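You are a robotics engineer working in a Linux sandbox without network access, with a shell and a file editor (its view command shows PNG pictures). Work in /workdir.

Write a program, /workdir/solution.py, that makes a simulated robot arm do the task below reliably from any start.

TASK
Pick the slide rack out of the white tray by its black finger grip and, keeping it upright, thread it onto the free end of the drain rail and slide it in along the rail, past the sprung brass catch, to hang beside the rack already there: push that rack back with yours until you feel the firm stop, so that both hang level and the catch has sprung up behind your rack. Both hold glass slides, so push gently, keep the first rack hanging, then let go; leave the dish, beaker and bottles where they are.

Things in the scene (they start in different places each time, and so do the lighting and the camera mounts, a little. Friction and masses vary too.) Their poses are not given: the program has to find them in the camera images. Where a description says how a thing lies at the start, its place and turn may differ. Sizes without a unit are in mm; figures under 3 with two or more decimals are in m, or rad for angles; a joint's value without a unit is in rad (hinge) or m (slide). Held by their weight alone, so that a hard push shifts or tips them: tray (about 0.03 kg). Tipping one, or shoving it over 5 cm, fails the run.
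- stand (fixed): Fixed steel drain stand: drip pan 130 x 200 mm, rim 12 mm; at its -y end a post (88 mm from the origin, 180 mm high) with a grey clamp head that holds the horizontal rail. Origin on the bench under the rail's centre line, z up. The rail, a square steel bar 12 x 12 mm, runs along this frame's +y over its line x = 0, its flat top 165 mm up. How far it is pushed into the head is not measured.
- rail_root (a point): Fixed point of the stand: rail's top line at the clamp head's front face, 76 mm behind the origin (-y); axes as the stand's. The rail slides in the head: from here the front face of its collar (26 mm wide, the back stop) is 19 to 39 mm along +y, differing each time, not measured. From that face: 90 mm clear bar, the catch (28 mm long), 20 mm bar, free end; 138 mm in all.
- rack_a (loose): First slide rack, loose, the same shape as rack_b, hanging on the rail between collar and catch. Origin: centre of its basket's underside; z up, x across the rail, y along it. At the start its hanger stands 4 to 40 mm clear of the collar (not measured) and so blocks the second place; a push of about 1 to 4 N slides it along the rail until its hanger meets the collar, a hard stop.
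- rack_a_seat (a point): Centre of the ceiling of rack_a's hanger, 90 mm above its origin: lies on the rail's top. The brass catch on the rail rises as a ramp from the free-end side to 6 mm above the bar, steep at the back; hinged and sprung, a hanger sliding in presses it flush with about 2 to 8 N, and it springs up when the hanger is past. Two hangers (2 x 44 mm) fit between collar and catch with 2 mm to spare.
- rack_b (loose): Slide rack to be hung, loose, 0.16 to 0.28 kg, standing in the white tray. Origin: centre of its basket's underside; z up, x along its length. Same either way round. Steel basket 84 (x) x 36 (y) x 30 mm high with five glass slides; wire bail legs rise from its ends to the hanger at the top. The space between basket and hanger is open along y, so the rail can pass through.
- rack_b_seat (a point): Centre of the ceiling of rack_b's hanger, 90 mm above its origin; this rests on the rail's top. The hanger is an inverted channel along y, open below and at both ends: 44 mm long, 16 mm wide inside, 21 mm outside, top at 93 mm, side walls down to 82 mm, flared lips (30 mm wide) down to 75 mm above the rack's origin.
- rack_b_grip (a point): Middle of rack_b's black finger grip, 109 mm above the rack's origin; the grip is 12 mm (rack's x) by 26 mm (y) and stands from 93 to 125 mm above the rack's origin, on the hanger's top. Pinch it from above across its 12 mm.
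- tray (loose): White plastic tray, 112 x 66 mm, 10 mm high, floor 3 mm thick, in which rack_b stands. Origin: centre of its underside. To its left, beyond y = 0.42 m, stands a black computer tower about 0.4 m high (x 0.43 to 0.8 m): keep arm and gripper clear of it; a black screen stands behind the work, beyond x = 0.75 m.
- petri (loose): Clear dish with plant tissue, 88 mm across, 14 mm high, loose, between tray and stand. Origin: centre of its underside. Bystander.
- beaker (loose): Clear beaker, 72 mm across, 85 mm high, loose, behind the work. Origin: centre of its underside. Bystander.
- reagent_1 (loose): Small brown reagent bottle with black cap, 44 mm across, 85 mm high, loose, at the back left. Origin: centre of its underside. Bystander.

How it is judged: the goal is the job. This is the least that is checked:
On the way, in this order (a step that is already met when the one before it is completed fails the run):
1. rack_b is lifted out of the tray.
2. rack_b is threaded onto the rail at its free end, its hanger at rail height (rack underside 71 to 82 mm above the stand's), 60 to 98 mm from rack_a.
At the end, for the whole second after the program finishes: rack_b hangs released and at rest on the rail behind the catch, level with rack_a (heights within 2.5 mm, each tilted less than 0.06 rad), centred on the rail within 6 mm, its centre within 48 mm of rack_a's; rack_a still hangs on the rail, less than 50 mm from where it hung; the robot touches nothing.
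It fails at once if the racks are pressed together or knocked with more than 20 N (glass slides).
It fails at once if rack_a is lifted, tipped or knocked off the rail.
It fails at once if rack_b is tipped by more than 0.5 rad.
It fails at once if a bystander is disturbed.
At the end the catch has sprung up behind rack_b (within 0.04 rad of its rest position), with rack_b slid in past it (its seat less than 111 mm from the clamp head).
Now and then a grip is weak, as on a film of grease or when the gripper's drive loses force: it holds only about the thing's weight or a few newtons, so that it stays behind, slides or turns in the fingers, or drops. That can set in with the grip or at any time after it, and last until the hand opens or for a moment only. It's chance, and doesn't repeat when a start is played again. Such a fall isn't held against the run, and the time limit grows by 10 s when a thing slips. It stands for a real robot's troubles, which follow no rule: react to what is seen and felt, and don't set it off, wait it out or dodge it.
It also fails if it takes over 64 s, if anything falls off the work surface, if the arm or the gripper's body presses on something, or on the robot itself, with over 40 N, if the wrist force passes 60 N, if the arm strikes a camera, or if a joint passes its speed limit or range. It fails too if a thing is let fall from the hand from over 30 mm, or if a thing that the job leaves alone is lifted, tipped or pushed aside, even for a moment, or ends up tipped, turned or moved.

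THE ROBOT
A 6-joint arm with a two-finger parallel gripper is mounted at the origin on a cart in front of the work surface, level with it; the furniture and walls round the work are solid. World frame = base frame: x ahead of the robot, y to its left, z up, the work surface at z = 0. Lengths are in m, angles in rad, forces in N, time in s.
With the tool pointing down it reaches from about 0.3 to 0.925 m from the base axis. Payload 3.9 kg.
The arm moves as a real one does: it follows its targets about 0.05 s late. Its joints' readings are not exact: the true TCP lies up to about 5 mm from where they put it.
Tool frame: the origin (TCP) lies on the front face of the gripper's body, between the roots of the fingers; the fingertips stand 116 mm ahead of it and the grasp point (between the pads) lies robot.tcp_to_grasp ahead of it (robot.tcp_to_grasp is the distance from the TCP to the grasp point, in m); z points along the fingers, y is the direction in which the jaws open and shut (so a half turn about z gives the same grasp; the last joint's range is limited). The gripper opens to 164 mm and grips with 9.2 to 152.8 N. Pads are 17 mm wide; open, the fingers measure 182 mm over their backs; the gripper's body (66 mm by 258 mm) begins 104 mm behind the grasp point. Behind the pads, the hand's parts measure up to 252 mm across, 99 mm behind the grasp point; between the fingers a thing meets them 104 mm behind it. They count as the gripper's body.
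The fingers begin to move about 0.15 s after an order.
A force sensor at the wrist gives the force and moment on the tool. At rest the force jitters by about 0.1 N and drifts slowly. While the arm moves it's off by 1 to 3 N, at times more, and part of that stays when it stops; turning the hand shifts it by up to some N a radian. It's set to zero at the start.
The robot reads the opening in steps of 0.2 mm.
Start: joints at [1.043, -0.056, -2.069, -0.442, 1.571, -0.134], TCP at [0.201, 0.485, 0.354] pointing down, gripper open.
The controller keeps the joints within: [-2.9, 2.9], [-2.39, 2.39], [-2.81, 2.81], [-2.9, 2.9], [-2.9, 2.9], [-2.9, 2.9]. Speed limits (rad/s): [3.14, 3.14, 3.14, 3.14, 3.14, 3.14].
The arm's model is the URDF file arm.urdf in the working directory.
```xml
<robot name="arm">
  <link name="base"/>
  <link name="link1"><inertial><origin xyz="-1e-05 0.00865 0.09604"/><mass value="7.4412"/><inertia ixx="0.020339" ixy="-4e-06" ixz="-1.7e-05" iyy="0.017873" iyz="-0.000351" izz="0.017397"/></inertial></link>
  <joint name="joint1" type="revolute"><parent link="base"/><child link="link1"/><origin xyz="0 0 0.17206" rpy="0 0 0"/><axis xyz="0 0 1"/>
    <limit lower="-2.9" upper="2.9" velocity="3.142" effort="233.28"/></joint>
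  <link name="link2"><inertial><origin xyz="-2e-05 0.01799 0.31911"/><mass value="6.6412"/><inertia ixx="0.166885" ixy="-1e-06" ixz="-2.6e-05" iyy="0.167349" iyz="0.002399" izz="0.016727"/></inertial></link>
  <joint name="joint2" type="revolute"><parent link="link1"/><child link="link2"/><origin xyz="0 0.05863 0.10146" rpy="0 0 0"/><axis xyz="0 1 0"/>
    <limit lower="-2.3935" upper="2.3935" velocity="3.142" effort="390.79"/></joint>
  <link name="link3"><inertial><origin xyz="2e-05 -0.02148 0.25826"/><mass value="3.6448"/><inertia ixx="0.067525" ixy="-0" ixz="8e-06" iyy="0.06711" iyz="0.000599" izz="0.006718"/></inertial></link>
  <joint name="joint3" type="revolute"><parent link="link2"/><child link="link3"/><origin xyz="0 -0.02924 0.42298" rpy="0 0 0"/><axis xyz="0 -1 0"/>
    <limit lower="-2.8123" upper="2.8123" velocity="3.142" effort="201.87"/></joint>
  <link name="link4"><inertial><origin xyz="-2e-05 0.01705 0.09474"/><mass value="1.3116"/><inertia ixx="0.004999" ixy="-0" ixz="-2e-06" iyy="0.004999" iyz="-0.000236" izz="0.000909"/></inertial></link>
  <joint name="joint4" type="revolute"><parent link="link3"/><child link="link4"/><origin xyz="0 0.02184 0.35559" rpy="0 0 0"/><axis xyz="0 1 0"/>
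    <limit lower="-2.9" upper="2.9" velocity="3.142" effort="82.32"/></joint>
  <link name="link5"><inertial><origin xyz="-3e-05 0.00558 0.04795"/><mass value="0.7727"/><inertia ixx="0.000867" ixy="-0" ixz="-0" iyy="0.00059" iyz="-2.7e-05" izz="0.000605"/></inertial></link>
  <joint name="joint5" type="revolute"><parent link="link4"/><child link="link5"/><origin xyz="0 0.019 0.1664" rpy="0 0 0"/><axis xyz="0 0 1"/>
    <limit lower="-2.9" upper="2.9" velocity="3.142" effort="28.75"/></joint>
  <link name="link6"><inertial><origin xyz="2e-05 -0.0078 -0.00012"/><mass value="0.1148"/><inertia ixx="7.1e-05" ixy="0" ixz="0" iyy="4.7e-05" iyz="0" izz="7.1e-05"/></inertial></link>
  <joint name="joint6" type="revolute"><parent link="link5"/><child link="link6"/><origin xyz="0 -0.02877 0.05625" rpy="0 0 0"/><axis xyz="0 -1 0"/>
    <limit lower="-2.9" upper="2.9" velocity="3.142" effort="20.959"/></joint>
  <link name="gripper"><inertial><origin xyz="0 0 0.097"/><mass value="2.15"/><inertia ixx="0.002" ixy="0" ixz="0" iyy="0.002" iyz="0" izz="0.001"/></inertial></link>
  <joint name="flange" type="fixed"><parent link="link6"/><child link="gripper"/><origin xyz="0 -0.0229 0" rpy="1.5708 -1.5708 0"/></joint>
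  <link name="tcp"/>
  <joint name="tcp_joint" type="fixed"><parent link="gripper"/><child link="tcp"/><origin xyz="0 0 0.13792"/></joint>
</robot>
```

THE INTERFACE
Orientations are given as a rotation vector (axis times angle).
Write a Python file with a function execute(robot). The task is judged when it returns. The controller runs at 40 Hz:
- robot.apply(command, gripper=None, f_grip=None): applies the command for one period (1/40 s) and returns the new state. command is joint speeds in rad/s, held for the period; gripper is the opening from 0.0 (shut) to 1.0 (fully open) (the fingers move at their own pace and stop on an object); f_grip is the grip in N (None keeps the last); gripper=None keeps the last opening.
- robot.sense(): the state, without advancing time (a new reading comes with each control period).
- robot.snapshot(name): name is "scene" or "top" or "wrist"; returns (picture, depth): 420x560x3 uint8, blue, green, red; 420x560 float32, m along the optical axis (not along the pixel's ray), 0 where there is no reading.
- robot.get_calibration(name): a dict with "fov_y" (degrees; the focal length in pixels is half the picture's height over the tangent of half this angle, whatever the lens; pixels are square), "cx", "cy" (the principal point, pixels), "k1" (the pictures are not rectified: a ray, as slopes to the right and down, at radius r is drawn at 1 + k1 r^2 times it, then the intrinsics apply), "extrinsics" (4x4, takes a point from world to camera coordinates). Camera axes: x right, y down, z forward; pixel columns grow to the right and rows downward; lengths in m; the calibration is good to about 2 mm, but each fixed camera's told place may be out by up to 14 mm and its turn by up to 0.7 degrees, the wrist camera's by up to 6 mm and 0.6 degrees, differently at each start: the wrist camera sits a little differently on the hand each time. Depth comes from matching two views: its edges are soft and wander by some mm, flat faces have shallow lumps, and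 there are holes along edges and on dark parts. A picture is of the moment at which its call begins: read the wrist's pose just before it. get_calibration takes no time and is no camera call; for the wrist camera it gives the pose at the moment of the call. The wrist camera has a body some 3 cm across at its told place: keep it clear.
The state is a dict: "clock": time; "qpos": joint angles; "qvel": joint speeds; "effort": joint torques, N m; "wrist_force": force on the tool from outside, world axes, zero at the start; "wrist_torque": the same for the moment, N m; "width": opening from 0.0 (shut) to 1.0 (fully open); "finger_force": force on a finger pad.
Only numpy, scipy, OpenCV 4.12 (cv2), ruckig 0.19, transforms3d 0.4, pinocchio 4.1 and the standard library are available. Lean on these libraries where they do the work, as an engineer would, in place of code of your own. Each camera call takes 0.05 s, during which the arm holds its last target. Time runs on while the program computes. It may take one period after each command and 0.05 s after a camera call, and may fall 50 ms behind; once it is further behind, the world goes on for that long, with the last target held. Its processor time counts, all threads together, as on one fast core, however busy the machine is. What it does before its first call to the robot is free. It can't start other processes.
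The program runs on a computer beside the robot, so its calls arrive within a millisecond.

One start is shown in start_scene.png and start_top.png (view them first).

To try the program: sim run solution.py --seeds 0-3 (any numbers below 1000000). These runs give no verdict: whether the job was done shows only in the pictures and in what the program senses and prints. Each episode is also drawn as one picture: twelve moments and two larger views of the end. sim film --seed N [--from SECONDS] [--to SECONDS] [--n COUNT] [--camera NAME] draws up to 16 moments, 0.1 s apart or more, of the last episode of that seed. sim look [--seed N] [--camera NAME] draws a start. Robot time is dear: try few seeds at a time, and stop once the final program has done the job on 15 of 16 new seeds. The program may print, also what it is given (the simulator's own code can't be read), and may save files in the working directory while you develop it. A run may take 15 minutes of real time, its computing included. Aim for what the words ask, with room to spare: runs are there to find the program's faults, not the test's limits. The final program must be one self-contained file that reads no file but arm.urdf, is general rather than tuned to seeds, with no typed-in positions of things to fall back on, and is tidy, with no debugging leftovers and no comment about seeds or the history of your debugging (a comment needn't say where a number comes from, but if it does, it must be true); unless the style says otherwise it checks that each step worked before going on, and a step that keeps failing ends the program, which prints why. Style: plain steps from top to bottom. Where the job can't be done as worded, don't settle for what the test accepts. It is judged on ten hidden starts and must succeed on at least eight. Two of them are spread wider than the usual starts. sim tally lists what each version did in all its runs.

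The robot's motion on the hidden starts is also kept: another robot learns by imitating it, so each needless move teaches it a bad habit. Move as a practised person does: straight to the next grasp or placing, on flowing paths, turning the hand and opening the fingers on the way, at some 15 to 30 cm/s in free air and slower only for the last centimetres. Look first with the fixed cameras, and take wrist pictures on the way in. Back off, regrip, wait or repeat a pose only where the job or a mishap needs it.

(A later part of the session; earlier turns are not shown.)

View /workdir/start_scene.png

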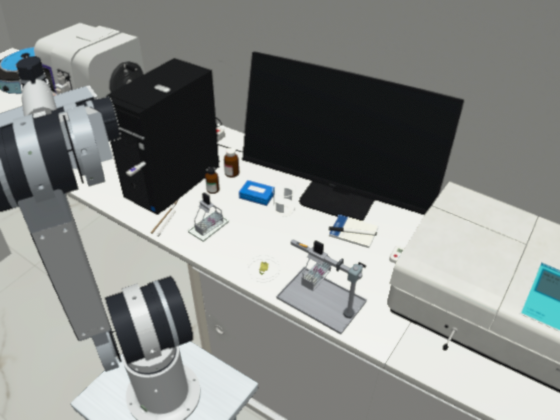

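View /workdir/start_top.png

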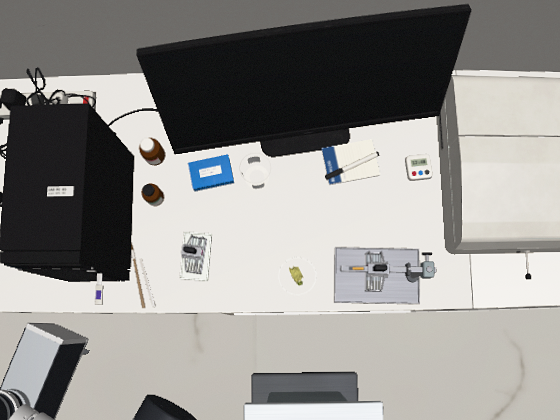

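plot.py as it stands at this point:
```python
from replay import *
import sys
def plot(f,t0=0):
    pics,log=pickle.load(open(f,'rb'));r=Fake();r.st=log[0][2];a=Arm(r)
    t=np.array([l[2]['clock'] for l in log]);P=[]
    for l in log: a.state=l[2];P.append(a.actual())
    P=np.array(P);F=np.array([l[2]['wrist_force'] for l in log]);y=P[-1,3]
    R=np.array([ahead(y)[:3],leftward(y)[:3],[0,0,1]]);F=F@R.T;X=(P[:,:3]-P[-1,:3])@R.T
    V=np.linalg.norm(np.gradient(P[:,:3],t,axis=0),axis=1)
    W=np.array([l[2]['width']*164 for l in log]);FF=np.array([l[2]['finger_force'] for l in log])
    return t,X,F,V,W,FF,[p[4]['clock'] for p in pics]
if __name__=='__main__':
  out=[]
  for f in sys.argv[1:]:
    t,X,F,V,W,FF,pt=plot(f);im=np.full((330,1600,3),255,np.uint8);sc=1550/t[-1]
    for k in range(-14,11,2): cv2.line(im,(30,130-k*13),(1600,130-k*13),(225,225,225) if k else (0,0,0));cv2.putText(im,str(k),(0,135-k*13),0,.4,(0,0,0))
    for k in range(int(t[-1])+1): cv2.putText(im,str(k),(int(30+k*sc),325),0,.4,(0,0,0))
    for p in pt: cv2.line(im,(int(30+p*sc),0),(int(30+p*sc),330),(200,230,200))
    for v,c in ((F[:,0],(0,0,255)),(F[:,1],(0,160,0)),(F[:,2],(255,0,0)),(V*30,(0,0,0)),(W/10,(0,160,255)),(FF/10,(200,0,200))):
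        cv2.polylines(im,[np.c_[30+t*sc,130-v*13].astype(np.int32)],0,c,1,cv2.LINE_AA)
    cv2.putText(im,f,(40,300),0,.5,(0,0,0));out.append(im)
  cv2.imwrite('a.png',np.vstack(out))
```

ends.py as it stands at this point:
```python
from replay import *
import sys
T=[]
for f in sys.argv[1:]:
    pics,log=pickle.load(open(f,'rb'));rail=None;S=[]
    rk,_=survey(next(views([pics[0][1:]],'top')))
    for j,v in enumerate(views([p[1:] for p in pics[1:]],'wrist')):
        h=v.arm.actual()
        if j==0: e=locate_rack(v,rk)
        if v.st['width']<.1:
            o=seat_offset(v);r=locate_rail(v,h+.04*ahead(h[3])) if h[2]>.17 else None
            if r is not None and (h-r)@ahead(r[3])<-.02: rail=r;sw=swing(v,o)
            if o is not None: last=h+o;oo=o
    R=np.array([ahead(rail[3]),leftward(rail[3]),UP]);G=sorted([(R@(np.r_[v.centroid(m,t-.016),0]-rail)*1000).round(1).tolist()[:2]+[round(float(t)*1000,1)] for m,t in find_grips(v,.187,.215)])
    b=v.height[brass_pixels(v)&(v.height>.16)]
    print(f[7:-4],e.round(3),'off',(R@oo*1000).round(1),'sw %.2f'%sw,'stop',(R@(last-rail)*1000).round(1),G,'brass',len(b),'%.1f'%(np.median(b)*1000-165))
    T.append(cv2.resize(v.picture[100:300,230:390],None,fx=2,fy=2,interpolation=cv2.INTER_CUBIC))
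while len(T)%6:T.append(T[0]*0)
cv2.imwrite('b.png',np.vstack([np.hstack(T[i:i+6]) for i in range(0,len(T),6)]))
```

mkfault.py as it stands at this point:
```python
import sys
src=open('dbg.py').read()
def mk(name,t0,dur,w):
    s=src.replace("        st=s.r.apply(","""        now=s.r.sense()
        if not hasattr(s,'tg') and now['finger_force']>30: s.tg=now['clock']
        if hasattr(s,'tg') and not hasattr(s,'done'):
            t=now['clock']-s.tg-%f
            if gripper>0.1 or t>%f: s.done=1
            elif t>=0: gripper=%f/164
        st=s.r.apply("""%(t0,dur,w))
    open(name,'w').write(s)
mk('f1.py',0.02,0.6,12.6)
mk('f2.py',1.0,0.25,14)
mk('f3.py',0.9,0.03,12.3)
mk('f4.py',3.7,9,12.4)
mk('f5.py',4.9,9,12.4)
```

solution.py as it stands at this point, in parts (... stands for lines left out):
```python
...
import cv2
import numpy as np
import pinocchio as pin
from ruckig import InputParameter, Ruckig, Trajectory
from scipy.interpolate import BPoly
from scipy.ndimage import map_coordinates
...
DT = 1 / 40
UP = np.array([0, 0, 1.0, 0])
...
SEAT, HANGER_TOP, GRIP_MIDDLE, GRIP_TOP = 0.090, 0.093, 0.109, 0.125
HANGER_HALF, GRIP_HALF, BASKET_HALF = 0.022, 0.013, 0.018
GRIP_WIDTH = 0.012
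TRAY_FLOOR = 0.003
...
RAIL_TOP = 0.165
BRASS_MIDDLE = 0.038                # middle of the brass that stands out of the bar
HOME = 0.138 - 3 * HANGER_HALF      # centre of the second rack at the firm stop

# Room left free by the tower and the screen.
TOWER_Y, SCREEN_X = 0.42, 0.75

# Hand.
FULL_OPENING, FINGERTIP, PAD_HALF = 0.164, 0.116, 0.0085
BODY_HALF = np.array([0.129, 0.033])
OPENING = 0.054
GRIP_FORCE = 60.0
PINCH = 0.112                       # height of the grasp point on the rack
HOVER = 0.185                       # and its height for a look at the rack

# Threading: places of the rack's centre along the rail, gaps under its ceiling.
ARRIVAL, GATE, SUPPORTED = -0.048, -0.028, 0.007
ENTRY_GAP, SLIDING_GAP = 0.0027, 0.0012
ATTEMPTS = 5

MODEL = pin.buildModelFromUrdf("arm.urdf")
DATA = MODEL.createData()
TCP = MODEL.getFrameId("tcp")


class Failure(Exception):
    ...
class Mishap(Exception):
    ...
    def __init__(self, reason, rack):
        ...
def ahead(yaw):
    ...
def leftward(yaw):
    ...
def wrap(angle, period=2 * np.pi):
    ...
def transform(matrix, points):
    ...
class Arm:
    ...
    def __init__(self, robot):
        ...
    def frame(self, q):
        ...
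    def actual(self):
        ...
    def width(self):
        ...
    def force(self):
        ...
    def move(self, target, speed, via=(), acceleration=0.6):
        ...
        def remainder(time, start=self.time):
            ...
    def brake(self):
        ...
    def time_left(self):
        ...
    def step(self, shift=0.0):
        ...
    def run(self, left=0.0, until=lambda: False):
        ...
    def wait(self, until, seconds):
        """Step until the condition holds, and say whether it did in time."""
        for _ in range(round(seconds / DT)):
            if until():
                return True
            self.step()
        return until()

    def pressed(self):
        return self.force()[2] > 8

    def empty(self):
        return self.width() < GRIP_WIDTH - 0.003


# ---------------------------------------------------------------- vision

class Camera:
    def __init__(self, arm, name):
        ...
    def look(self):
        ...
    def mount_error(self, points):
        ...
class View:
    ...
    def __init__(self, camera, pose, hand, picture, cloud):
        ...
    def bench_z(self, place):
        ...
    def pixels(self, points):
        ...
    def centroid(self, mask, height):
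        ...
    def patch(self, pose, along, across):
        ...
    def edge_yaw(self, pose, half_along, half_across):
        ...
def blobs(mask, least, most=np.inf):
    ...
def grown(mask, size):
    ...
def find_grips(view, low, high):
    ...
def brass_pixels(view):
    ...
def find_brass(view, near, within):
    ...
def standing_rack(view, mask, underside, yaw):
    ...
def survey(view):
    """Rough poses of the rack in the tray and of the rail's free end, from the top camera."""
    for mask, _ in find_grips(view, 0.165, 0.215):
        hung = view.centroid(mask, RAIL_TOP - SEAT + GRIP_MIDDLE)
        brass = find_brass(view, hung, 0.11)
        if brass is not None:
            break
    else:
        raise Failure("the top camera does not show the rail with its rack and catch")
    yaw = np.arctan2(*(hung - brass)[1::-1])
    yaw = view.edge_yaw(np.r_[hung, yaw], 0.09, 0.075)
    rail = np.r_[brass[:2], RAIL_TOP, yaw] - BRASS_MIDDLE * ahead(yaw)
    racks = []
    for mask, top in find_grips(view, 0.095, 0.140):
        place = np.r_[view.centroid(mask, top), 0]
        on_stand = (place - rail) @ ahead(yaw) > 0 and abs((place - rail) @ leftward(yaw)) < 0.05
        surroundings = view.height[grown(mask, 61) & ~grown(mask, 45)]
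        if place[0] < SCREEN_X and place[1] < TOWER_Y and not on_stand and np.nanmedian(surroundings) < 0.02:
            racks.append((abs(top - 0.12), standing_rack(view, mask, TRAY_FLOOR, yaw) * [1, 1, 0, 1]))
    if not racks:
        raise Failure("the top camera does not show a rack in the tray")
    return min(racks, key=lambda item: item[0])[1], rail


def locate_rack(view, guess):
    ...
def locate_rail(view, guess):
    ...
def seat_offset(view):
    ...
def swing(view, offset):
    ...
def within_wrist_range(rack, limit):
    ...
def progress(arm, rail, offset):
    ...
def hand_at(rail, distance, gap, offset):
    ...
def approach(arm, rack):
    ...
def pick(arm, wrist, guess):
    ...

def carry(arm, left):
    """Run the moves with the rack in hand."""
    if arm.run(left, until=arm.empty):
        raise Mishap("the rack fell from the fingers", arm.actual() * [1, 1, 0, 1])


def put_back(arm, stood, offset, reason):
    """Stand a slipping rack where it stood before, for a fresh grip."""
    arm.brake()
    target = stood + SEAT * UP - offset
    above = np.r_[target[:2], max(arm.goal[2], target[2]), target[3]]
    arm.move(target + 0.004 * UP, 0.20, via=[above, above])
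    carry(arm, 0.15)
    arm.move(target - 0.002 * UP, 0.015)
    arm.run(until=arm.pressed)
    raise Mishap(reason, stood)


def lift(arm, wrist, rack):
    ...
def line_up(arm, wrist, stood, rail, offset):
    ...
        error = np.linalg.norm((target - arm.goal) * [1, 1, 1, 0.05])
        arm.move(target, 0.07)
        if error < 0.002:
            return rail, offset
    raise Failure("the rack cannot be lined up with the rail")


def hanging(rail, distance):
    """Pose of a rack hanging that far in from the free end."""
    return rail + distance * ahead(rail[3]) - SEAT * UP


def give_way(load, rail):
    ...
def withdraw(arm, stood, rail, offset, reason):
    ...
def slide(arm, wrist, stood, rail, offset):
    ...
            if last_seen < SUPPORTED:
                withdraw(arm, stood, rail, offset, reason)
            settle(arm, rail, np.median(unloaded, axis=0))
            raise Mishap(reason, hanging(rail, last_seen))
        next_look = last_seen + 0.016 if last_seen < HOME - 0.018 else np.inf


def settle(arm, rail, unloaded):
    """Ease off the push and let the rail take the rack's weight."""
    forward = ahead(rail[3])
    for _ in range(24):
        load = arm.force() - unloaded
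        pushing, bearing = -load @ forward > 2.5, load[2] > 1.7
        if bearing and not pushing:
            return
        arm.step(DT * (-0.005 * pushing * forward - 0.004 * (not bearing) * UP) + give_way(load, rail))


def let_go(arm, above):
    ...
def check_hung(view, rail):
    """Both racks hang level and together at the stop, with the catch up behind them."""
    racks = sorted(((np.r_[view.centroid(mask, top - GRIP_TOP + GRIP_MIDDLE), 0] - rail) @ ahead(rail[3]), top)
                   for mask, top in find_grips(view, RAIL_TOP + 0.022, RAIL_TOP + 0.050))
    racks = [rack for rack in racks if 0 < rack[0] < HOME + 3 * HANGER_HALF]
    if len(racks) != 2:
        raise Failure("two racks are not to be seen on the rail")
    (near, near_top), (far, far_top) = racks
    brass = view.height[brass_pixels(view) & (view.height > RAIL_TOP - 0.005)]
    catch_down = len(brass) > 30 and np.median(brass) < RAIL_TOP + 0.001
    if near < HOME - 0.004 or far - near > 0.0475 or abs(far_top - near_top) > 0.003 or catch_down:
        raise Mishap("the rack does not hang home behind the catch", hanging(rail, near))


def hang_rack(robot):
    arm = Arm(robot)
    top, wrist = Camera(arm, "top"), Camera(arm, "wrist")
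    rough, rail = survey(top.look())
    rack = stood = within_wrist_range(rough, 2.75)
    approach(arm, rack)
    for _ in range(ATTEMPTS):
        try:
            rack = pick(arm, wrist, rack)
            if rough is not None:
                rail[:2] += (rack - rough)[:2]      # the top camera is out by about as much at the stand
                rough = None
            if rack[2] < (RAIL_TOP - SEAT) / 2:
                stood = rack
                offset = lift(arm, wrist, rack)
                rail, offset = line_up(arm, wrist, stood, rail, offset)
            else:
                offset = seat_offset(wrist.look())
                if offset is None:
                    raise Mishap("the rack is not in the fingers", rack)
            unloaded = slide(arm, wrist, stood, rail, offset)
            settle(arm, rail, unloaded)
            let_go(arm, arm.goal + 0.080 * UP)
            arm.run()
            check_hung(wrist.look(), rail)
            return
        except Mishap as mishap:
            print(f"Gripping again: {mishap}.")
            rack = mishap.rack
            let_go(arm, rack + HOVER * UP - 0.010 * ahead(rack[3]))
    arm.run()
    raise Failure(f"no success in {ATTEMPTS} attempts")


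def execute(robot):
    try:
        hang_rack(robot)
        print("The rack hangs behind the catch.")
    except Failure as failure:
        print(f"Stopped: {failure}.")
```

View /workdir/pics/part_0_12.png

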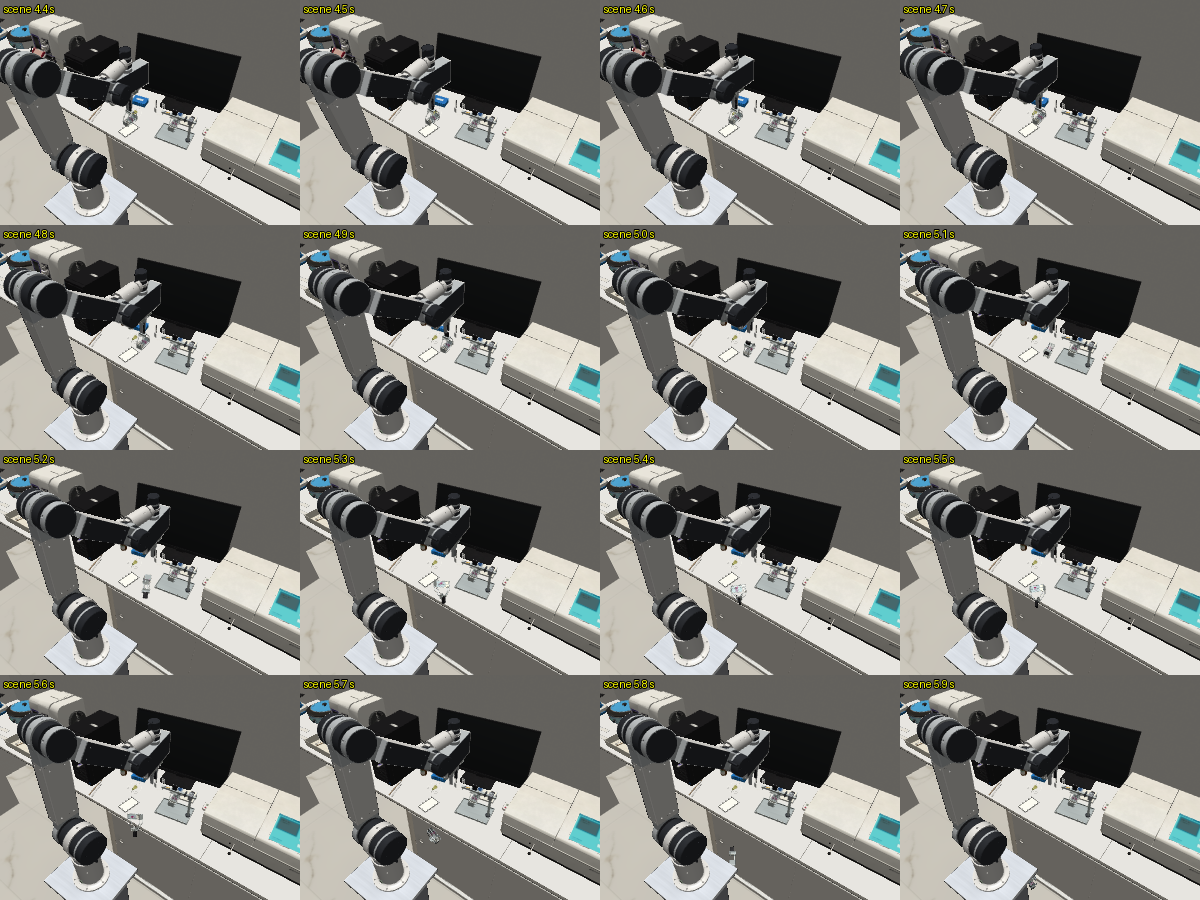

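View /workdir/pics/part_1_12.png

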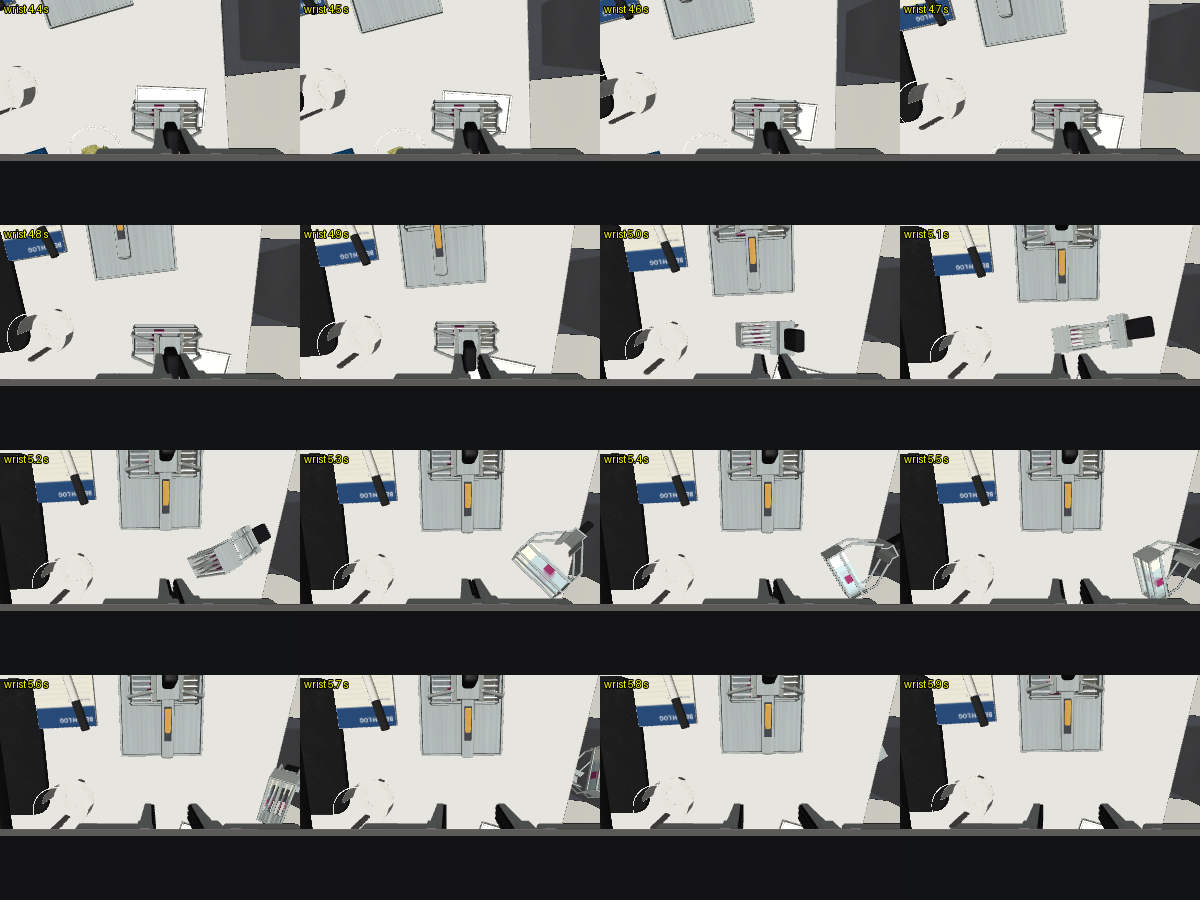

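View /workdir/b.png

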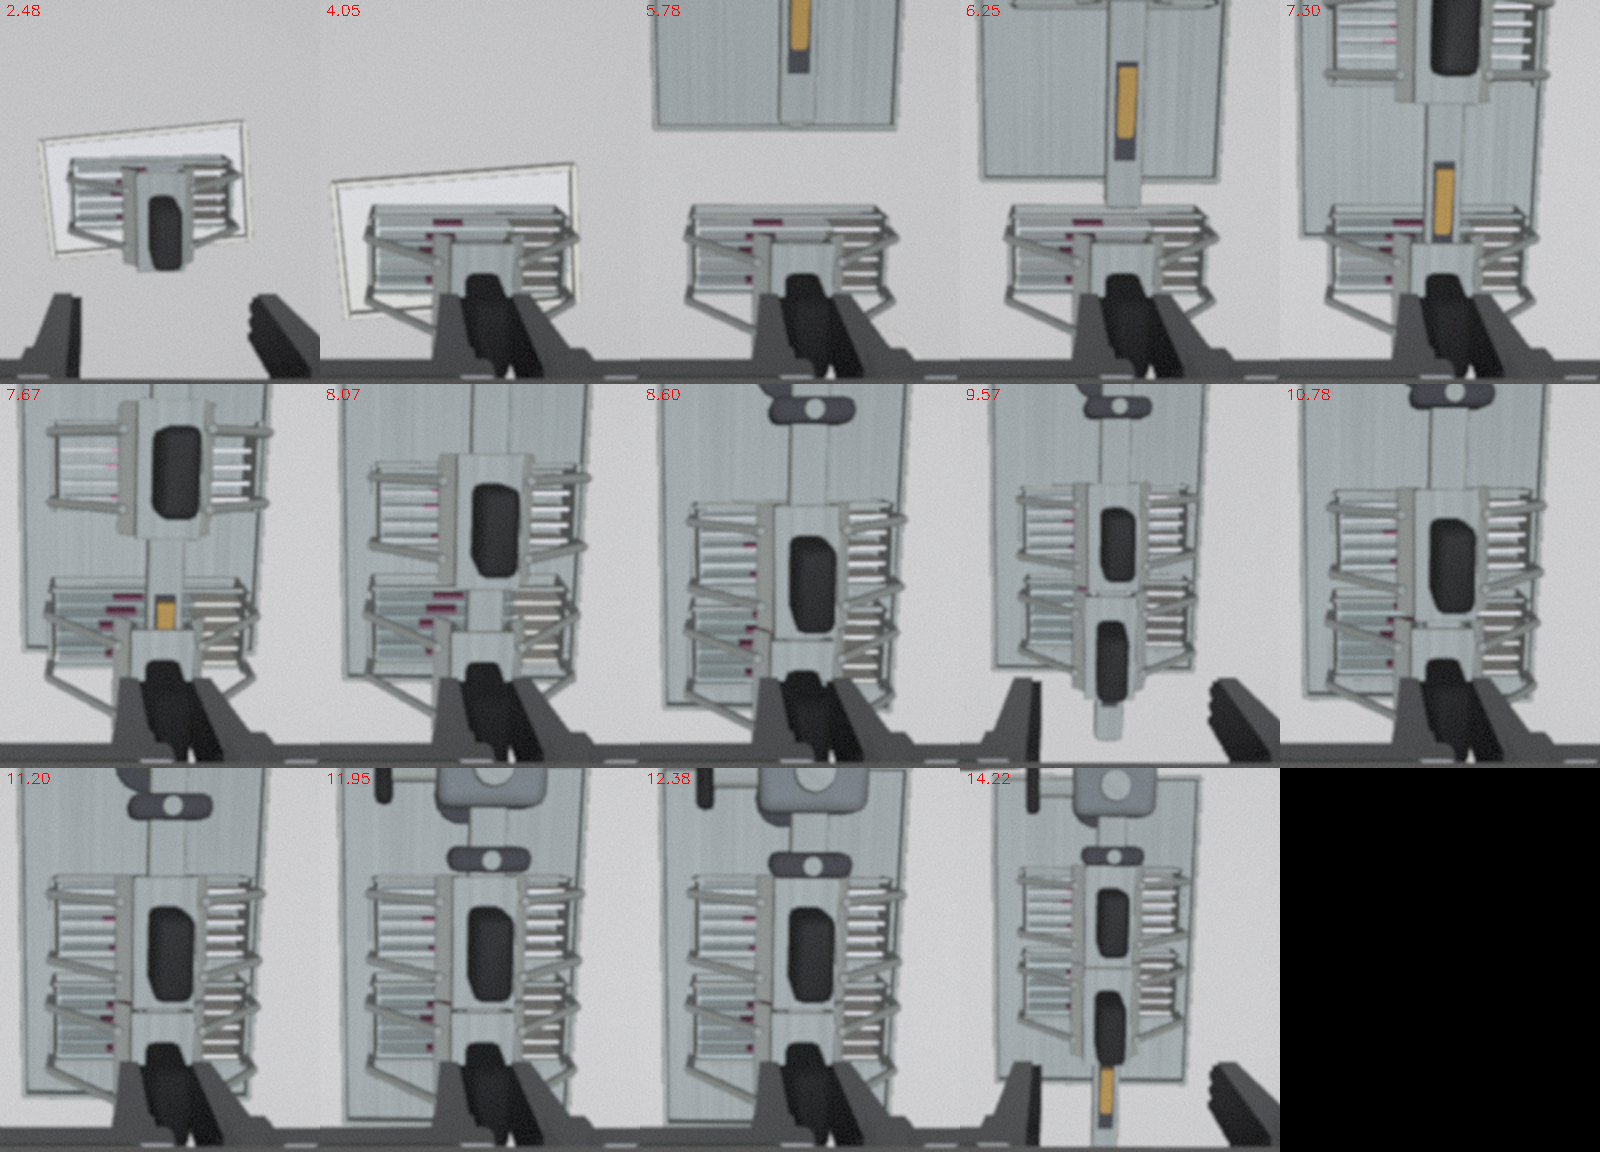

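```bash
cd /workdir; python3 - <<'E'
from plot import *
t,X,F,V,W,FF,pt=plot('data/r_18537714482.pkl');log=pickle.load(open('data/r_18537714482.pkl','rb'))[1]
for i in np.flatnonzero((t>4.6)&(t<5.2)): print('%.3f'%t[i],F[i].round(1),'v %.2f w %.1f ff %.1f cmd %.1f'%(V[i],W[i],FF[i],log[i][1]*164))
t,X,F,V,W,FF,pt=plot('data/r_18574555947.pkl')
for i in np.flatnonzero((t>4.7)&(t<5.2)): print('%.3f'%t[i],F[i].round(1),'v %.2f w %.1f ff %.1f'%(V[i],W[i],FF[i]))
E
python3 ends.py data/r_18574555947.pkl data/r_18607499618.pkl data/r_18637952853.pkl data/r_18517175111.pkl
```

```text
4.625 [-0.8 -0.9 -2. ] v 0.21 w 11.7 ff 60.0 cmd 0.0
4.650 [-0.6 -1.  -2.1] v 0.21 w 11.7 ff 60.0 cmd 0.0
4.675 [-0.9 -0.2 -2.5] v 0.21 w 11.7 ff 60.0 cmd 0.0
4.700 [-0.1  0.5 -2. ] v 0.22 w 11.7 ff 60.0 cmd 14.0
4.725 [ 0.9 -0.9 -2.5] v 0.22 w 11.7 ff 60.0 cmd 14.0
4.750 [-0.4 -0.5 -3.3] v 0.22 w 11.7 ff 60.0 cmd 14.0
4.775 [-0.7  0.8 -2.5] v 0.22 w 11.7 ff 60.0 cmd 14.0
4.800 [-0.2 -0.6 -3.6] v 0.22 w 11.7 ff 60.0 cmd 14.0
4.825 [ 0.7  0.5 -1.5] v 0.21 w 11.7 ff 60.0 cmd 14.0
4.850 [0.3 0.1 0.4] v 0.21 w 12.4 ff 0.0 cmd 14.0
4.875 [-0.4  0.3  0.7] v 0.21 w 13.2 ff 0.0 cmd 14.0
4.900 [-0.2 -0.2 -0. ] v 0.20 w 13.4 ff 0.0 cmd 14.0
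4.925 [-0.1  0.9  0.1] v 0.19 w 13.7 ff 0.0 cmd 14.0
4.950 [-1.2  0.7  0.1] v 0.18 w 13.9 ff 0.0 cmd 14.0
4.975 [0.8 0.8 0.5] v 0.17 w 13.9 ff 0.0 cmd 0.0
5.000 [1.1 1.  0.2] v 0.16 w 13.9 ff 0.0 cmd 0.0
5.025 [0.4 1.  0.4] v 0.14 w 13.9 ff 0.0 cmd 0.0
5.050 [0.3 0.2 0.3] v 0.13 w 13.9 ff 0.0 cmd 0.0
5.075 [ 1.2 -0.1 -0.5] v 0.12 w 13.9 ff 0.0 cmd 0.0
5.100 [ 1.1 -0.6 -0.3] v 0.11 w 13.9 ff 0.0 cmd 0.0
5.125 [ 1.3 -0.3 -0.4] v 0.09 w 12.9 ff 0.0 cmd 0.0
4.725 [ 0.6  0.4 -1.6] v 0.22 w 11.7 ff 60.0
4.750 [-0.2  0.1 -2.2] v 0.22 w 11.7 ff 60.0
4.775 [ 0.1  0.4 -2. ] v 0.22 w 11.7 ff 60.0
4.800 [-0.5  0.2 -1.9] v 0.22 w 11.7 ff 60.0
4.825 [ 0.2  0.1 -0.7] v 0.22 w 11.9 ff 0.4
4.850 [-0.5  0.  -2.8] v 0.22 w 11.7 ff 60.0
4.875 [-0.   0.2 -1.8] v 0.22 w 11.7 ff 60.0
4.900 [ 0.1  1.1 -3.3] v 0.22 w 11.7 ff 60.0
4.925 [-0.7  0.  -2.1] v 0.22 w 11.7 ff 60.0
4.950 [-0.   0.6 -2.7] v 0.22 w 11.7 ff 60.0
4.975 [-0.  -0.1 -1.6] v 0.22 w 11.7 ff 60.0
5.000 [-0.2 -0.  -1.9] v 0.22 w 11.7 ff 60.0
5.025 [ 0.1  0.7 -1.7] v 0.22 w 11.7 ff 60.0
5.050 [ 0.4  1.  -2.1] v 0.22 w 11.7 ff 49.8
5.075 [ 0.7  1.2 -2. ] v 0.22 w 11.7 ff 44.2
5.100 [ 1.   0.9 -2.8] v 0.22 w 11.7 ff 42.5
5.125 [-0.4  1.2 -2.4] v 0.22 w 11.7 ff 41.9
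5.150 [-0.6  2.6 -1.4] v 0.22 w 11.7 ff 41.7
5.175 [-1.2  2.5 -0.7] v 0.22 w 11.7 ff 41.6
18574555947 [ 0.529  0.217  0.003 -1.566] off [ -0.8  -0.  -22.8] sw -0.04 stop [71.6  0.4  5.1] [[71.4, -1.5, 200.5], [116.0, -1.1, 201.0]] brass 203 2.6
18607499618 [ 0.495  0.238  0.001 -1.428] off [  0.2   0.  -21.8] sw -0.01 stop [70.6  1.   2.3] [[69.9, 0.4, 200.5], [115.5, -1.1, 200.7]] brass 212 2.4
18637952853 [ 0.471  0.217  0.    -1.392] off [ -1.4  -0.  -25.2] sw -0.00 stop [71.4  0.3  0.9] [[69.9, -0.6, 200.8], [115.2, -1.4, 201.1]] brass 211 3.5
18517175111 [ 0.437  0.122  0.002 -1.689] off [ -2.2  -0.  -25.4] sw -0.02 stop [71.6 -1.  -0.1] [[70.4, -3.3, 200.1], [115.7, -2.3, 200.2]] brass 205 2.4
```

```bash
cd /workdir; python3 - <<'E'
s=open('solution.py').read()
s=s.replace("abs((place - rail) @ leftward(yaw)) < 0.05","abs((place - rail) @ leftward(yaw)) < 0.08")
s=s.replace("OPENING = 0.054","OPENING = 0.058")
s=s.replace('''    def pressed(self):
        return self.force()[2] > 8

''','')
s=s.replace("ATTEMPTS = 5\n","GLANCES = (-0.008, 0.010, 0.027, 0.044, 0.061)      # where the grip is checked for slip\n\nATTEMPTS = 5\n")
a=s.index("def pick(")
s=s[:a]+'''def find_rack(arm, wrist, guess):
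    """The rack's pose, from a wrist picture taken as the hand arrives above it."""
    for _ in range(4):
        arm.run(left=0.2)
        rack = locate_rack(wrist.look(), guess)
        if rack is None:
            arm.move(arm.goal + 0.04 * UP, 0.20)
            continue
        guess = within_wrist_range(rack, 2.9)
        if np.linalg.norm((guess - arm.goal)[:2]) < 0.04 and abs(guess[3] - arm.goal[3]) < 0.3:
            return guess
        arm.move(guess + HOVER * UP, 0.20)
    raise Failure("no upright rack is to be seen below the hand")


def pinch(arm, rack):
    """Come down on the rack and close the fingers on its grip."""
    grasp = rack + PINCH * UP
    arm.move(grasp, 0.15, via=[grasp + 0.055 * UP, grasp + 0.045 * UP])
    if arm.run(left=0.3, until=lambda: arm.force()[2] > 8):
        raise Mishap("the fingers came down on something", rack)
    arm.opening = 0.0
    firm = arm.wait(lambda: arm.state["finger_force"] > GRIP_FORCE / 2 and arm.time_left() <= 0, 1.2)
    if not firm or abs(arm.width() - GRIP_WIDTH) > 0.002:
        raise Mishap("the fingers did not close firmly on the grip", rack)


def fallen(arm):
    return Mishap("the rack fell from the fingers", arm.actual() * [1, 1, 0, 1])


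def carry(arm, left):
    """Run the moves with the rack in hand."""
    if arm.run(left, until=arm.empty):
        raise fallen(arm)


def put_back(arm, stood, offset, reason):
    """Stand a slipping rack where it stood before; returns the mishap to raise."""
    arm.brake()
    target = stood + (SEAT - offset[2]) * UP
    above = np.r_[target[:2], arm.goal[2], target[3]]
    arm.move(above - max(above[2] - target[2] - 0.012, 0) * UP, 0.20, via=[above, above])
    carry(arm, 0.1)
    arm.move(target - 0.002 * UP, 0.012)
    arm.run(until=lambda: arm.force()[2] > 3)
    return Mishap(reason, stood)


def lift(arm, wrist, rack):
    """Start raising the rack to rail height and see that it comes along; returns its seat's offset."""
    expected = (SEAT - PINCH) * UP
    arm.move(np.r_[rack[:2], RAIL_TOP + ENTRY_GAP, rack[3]] - expected, 0.15, acceleration=0.5)
    arm.wait(lambda: arm.actual()[2] > rack[2] + PINCH + 0.008, 1.0)
    offset = seat_offset(wrist.look())
    if offset is None:
        raise put_back(arm, rack, expected, "the rack is not seen in the fingers")
    if offset[2] < expected[2] - 0.005:
        raise put_back(arm, rack, offset, "the rack stayed behind")
    return offset


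def line_up(arm, wrist, stood, rail, offset):
    """Carry the rack to just before the rail's free end; returns the rail's pose and the seat's offset."""
    target = hand_at(rail, ARRIVAL, ENTRY_GAP, offset)
    target[2] = arm.goal[2]
    alongside = max(0.0, (arm.goal - target) @ ahead(rail[3]))      # a start beside the stand goes round its end
    arm.move(target, 0.22, via=[arm.goal - 1.3 * alongside * ahead(rail[3])], acceleration=0.5)
    for look in range(5):
        carry(arm, 0.25 if look == 0 else 0.15)
        view = wrist.look()
        before, offset = offset, seat_offset(view)
        if offset is None:
            raise put_back(arm, stood, before - 0.010 * UP, "the rack has slipped out of sight in the fingers")
        still_sliding = look > 0 and offset[2] < before[2] - 0.0015
        if still_sliding or offset[2] < SEAT - PINCH - 0.010 or abs(swing(view, offset)) > 0.10:
            raise put_back(arm, stood, offset, "the rack has slipped in the fingers")
        seen = locate_rail(view, rail)
        if seen is None:
            if look > 1:
                break
            arm.move(arm.goal + 0.010 * ahead(rail[3]), 0.06)
            continue
        rail = seen
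        target = hand_at(rail, GATE, ENTRY_GAP, offset)
        error = np.linalg.norm((target - arm.goal) * [1, 1, 1, 0.05])
        arm.move(target, 0.07)
        if error < 0.002:
            return rail, offset
    put_back(arm, stood, offset, "")
    raise Failure("the rack cannot be lined up with the rail")


def hanging(rail, distance):
    """Pose of a rack hanging that far in from the free end."""
    return rail + distance * ahead(rail[3]) - SEAT * UP


def give_way(load, rail):
    """A small shift that eases the hanger off the rail's side or top when it bears on them hard."""
    side = load @ leftward(rail[3])
    return 3e-5 * (side - np.clip(side, -2.5, 2.5)) * leftward(rail[3]) + 2e-5 * max(load[2] - 9, 0) * UP


def slide(arm, wrist, stood, rail, gripped):
    """Thread the rack on, slide it over the catch, push both racks to the firm stop and set it down."""
    forward = ahead(rail[3])
    distance = last_seen = progress(arm, rail, gripped)
    threaded = distance > 0
    glances = [place for place in GLANCES if place > distance + 0.005] + [np.inf]
    free_forces = [arm.force() * [1, 1, 0, 0] if threaded else arm.force()]
    drag, speed = [0.0], 0.0
    while True:
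        # Slow at the rail's end, gentle where the other rack may be met, creeping up to the stop.
        wanted = np.interp(distance, [-0.016, -0.008, 0.024, 0.032, HOME - 0.012, HOME - 0.003],
                           [0.025, 0.050, 0.050, 0.035, 0.035, 0.007])
        speed = min(wanted, speed + 0.2 * DT)
        unloaded = np.median(free_forces, axis=0)
        arm.step(speed * DT * forward + give_way(arm.force() - unloaded, rail))
        distance, push = progress(arm, rail, gripped), (unloaded - arm.force()) @ forward
        if arm.empty():
            raise fallen(arm) if last_seen < 0 else Mishap("the rack slid out of the fingers", hanging(rail, last_seen))
        if distance < -HANGER_HALF:
            free_forces.append(arm.force())
        if distance > -0.012 and not threaded:
            arm.move(arm.goal - (ENTRY_GAP - SLIDING_GAP) * UP, 0.01)
            threaded = True
        if HOME - 0.012 < distance < HOME - 0.004:
            drag.append(push)

        at_stop = distance > HOME - 0.004 and push > np.clip(np.median(drag) + 4.5, 6, 12)
        astray = push > (6 if distance < 0 else 13) or distance > HOME + 0.007
        if not (at_stop or astray or distance > glances[0]):
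            continue
        glances = [place for place in glances if place > distance]
        offset = seat_offset(wrist.look())
        if offset is not None:
            last_seen = progress(arm, rail, offset)
        slipped = offset is None or abs((offset - gripped) @ forward) > 0.004
        if at_stop and not slipped and last_seen > HOME - 0.004:
            settle(arm, rail, unloaded)
            return
        if slipped or astray:
            reason = "the rack slipped in the fingers" if slipped else "the stop was not felt where it should be"
            if last_seen > SUPPORTED:
                settle(arm, rail, unloaded)
                raise Mishap(reason, hanging(rail, last_seen))
            arm.move(arm.goal + (ARRIVAL - distance) * forward, 0.06)
            carry(arm, 0.0)
            raise put_back(arm, stood, gripped if offset is None else offset, reason)


'''+s[s.index("def settle("):s.index("def hang_rack(")]+'''def hang_rack(robot):
    arm = Arm(robot)
    top, wrist = Camera(arm, "top"), Camera(arm, "wrist")
    rough, rail = survey(top.look())
    rough = within_wrist_range(rough, 2.75)
    approach(arm, rough)
    rack = stood = find_rack(arm, wrist, rough)
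    rail[:2] += (rack - rough)[:2]      # the top camera is out by about as much at the stand

    for _ in range(ATTEMPTS):
        try:
            pinch(arm, rack)
            if rack[2] < (RAIL_TOP - SEAT) / 2:
                stood = rack
                offset = lift(arm, wrist, rack)
                rail, offset = line_up(arm, wrist, stood, rail, offset)
            else:
                offset = take_up_on_rail(arm, wrist, rack)
            slide(arm, wrist, stood, rail, offset)
            let_go(arm, arm.goal + 0.080 * UP)
            arm.run()
            check_hung(wrist.look(), rail)
            return
        except Mishap as mishap:
            print(f"Mishap: {mishap}.")
            let_go(arm, mishap.rack + HOVER * UP - 0.010 * ahead(mishap.rack[3]))
            rack = find_rack(arm, wrist, mishap.rack)
    raise Failure(f"no success in {ATTEMPTS} attempts")


'''+s[s.index("def execute("):]
s=s.replace('''def hanging(''','''def take_up_on_rail(arm, wrist, rack):
    """Ease a rack that already hangs on the rail off the bar; returns its seat's offset."""
    offset = seat_offset(wrist.look())
    if offset is None:
        raise Mishap("the rack is not seen in the fingers", rack)
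    arm.move(arm.goal + SLIDING_GAP * UP, 0.01)
    return offset


def hanging(''')
s=s.replace("abs(far_top - near_top) > 0.003","abs(far_top - near_top) > 0.002")
s=s.replace('''def put_back(arm, stood, offset, reason):
    """Stand a slipping rack where it stood before; returns the mishap to raise."""''','''def put_back(arm, stood, offset):
    """Stand the held rack where it stood before."""''').replace('''[2] > 3)
    return Mishap(reason, stood)''','''[2] > 3)''')
import re
s=re.sub(r'( +)raise put_back\(arm, (\w+), (.*), ("[^"]*"|reason)\)',r'\1put_back(arm, \2, \3)\n\1raise Mishap(\4, \2)',s)
s=s.replace('''    put_back(arm, stood, offset, "")\n''','''    put_back(arm, stood, offset)\n    let_go(arm, stood + HOVER * UP)\n    arm.run()\n''')
open('solution.py','w').write(s)
E
cat >> mkfault.py <<'E'
mk('f6.py',0.6,0.06,12.4)
mk('f7.py',1.5,0.25,14)
E
python3 mkfault.py; grep -n -A1 "put_back(" solution.py; for i in 1 4 6 7; do sim run f$i.py --seeds 2$i | grep -v '^1 run'; done
```

```text
505:def put_back(arm, stood, offset):
506-    """Stand the held rack where it stood before."""
--
523:        put_back(arm, rack, expected)
524-        raise Mishap("the rack is not seen in the fingers", rack)
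--
526:        put_back(arm, rack, offset)
527-        raise Mishap("the rack stayed behind", rack)
--
542:            put_back(arm, stood, before - 0.010 * UP)
543-            raise Mishap("the rack has slipped out of sight in the fingers", stood)
--
546:            put_back(arm, stood, offset)
547-            raise Mishap("the rack has slipped in the fingers", stood)
--
560:    put_back(arm, stood, offset)
561-    let_go(arm, stood + HOVER * UP)
--
631:            put_back(arm, stood, gripped if offset is None else offset)
632-            raise Mishap(reason, stood)
seed 21: ran (16.31 s, 0.31 s of it while the program computed)
  peaks (forces smoothed over 0.04 s; joint_speed as a share of its limit): {'wrist_N': 8.61, 'joint_speed': 0.54}
  printed:
    Mishap: the rack stayed behind.
    The rack hangs behind the catch.
    data/r_18873235494.pkl
seed 21 drawn, picture: /workdir/pics/film_27_21.png
seed 24: ran (15.22 s, 0.14 s of it while the program computed)
  peaks (forces smoothed over 0.04 s; joint_speed as a share of its limit): {'wrist_N': 7.15, 'joint_speed': 0.59}
  printed:
    Mishap: the rack slipped in the fingers.
    The rack hangs behind the catch.
    data/r_18912208660.pkl
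seed 24 drawn, picture: /workdir/pics/film_28_24.png
seed 26: ran (18.8 s, 0.25 s of it while the program computed)
  peaks (forces smoothed over 0.04 s; joint_speed as a share of its limit): {'wrist_N': 10.6, 'joint_speed': 0.56}
  printed:
    Mishap: the rack has slipped in the fingers.
    The rack hangs behind the catch.
    data/r_18957992662.pkl
seed 26 drawn, picture: /workdir/pics/film_29_26.png
seed 27: ran (9.25 s, 0.07 s of it while the program computed)
  peaks (forces smoothed over 0.04 s; joint_speed as a share of its limit): {'wrist_N': 5.25, 'joint_speed': 0.5}
  printed:
    Mishap: the rack fell from the fingers.
    Stopped: no upright rack is to be seen below the hand.
    data/r_18982611985.pkl
seed 27 drawn, picture: /workdir/pics/film_30_27.png
```

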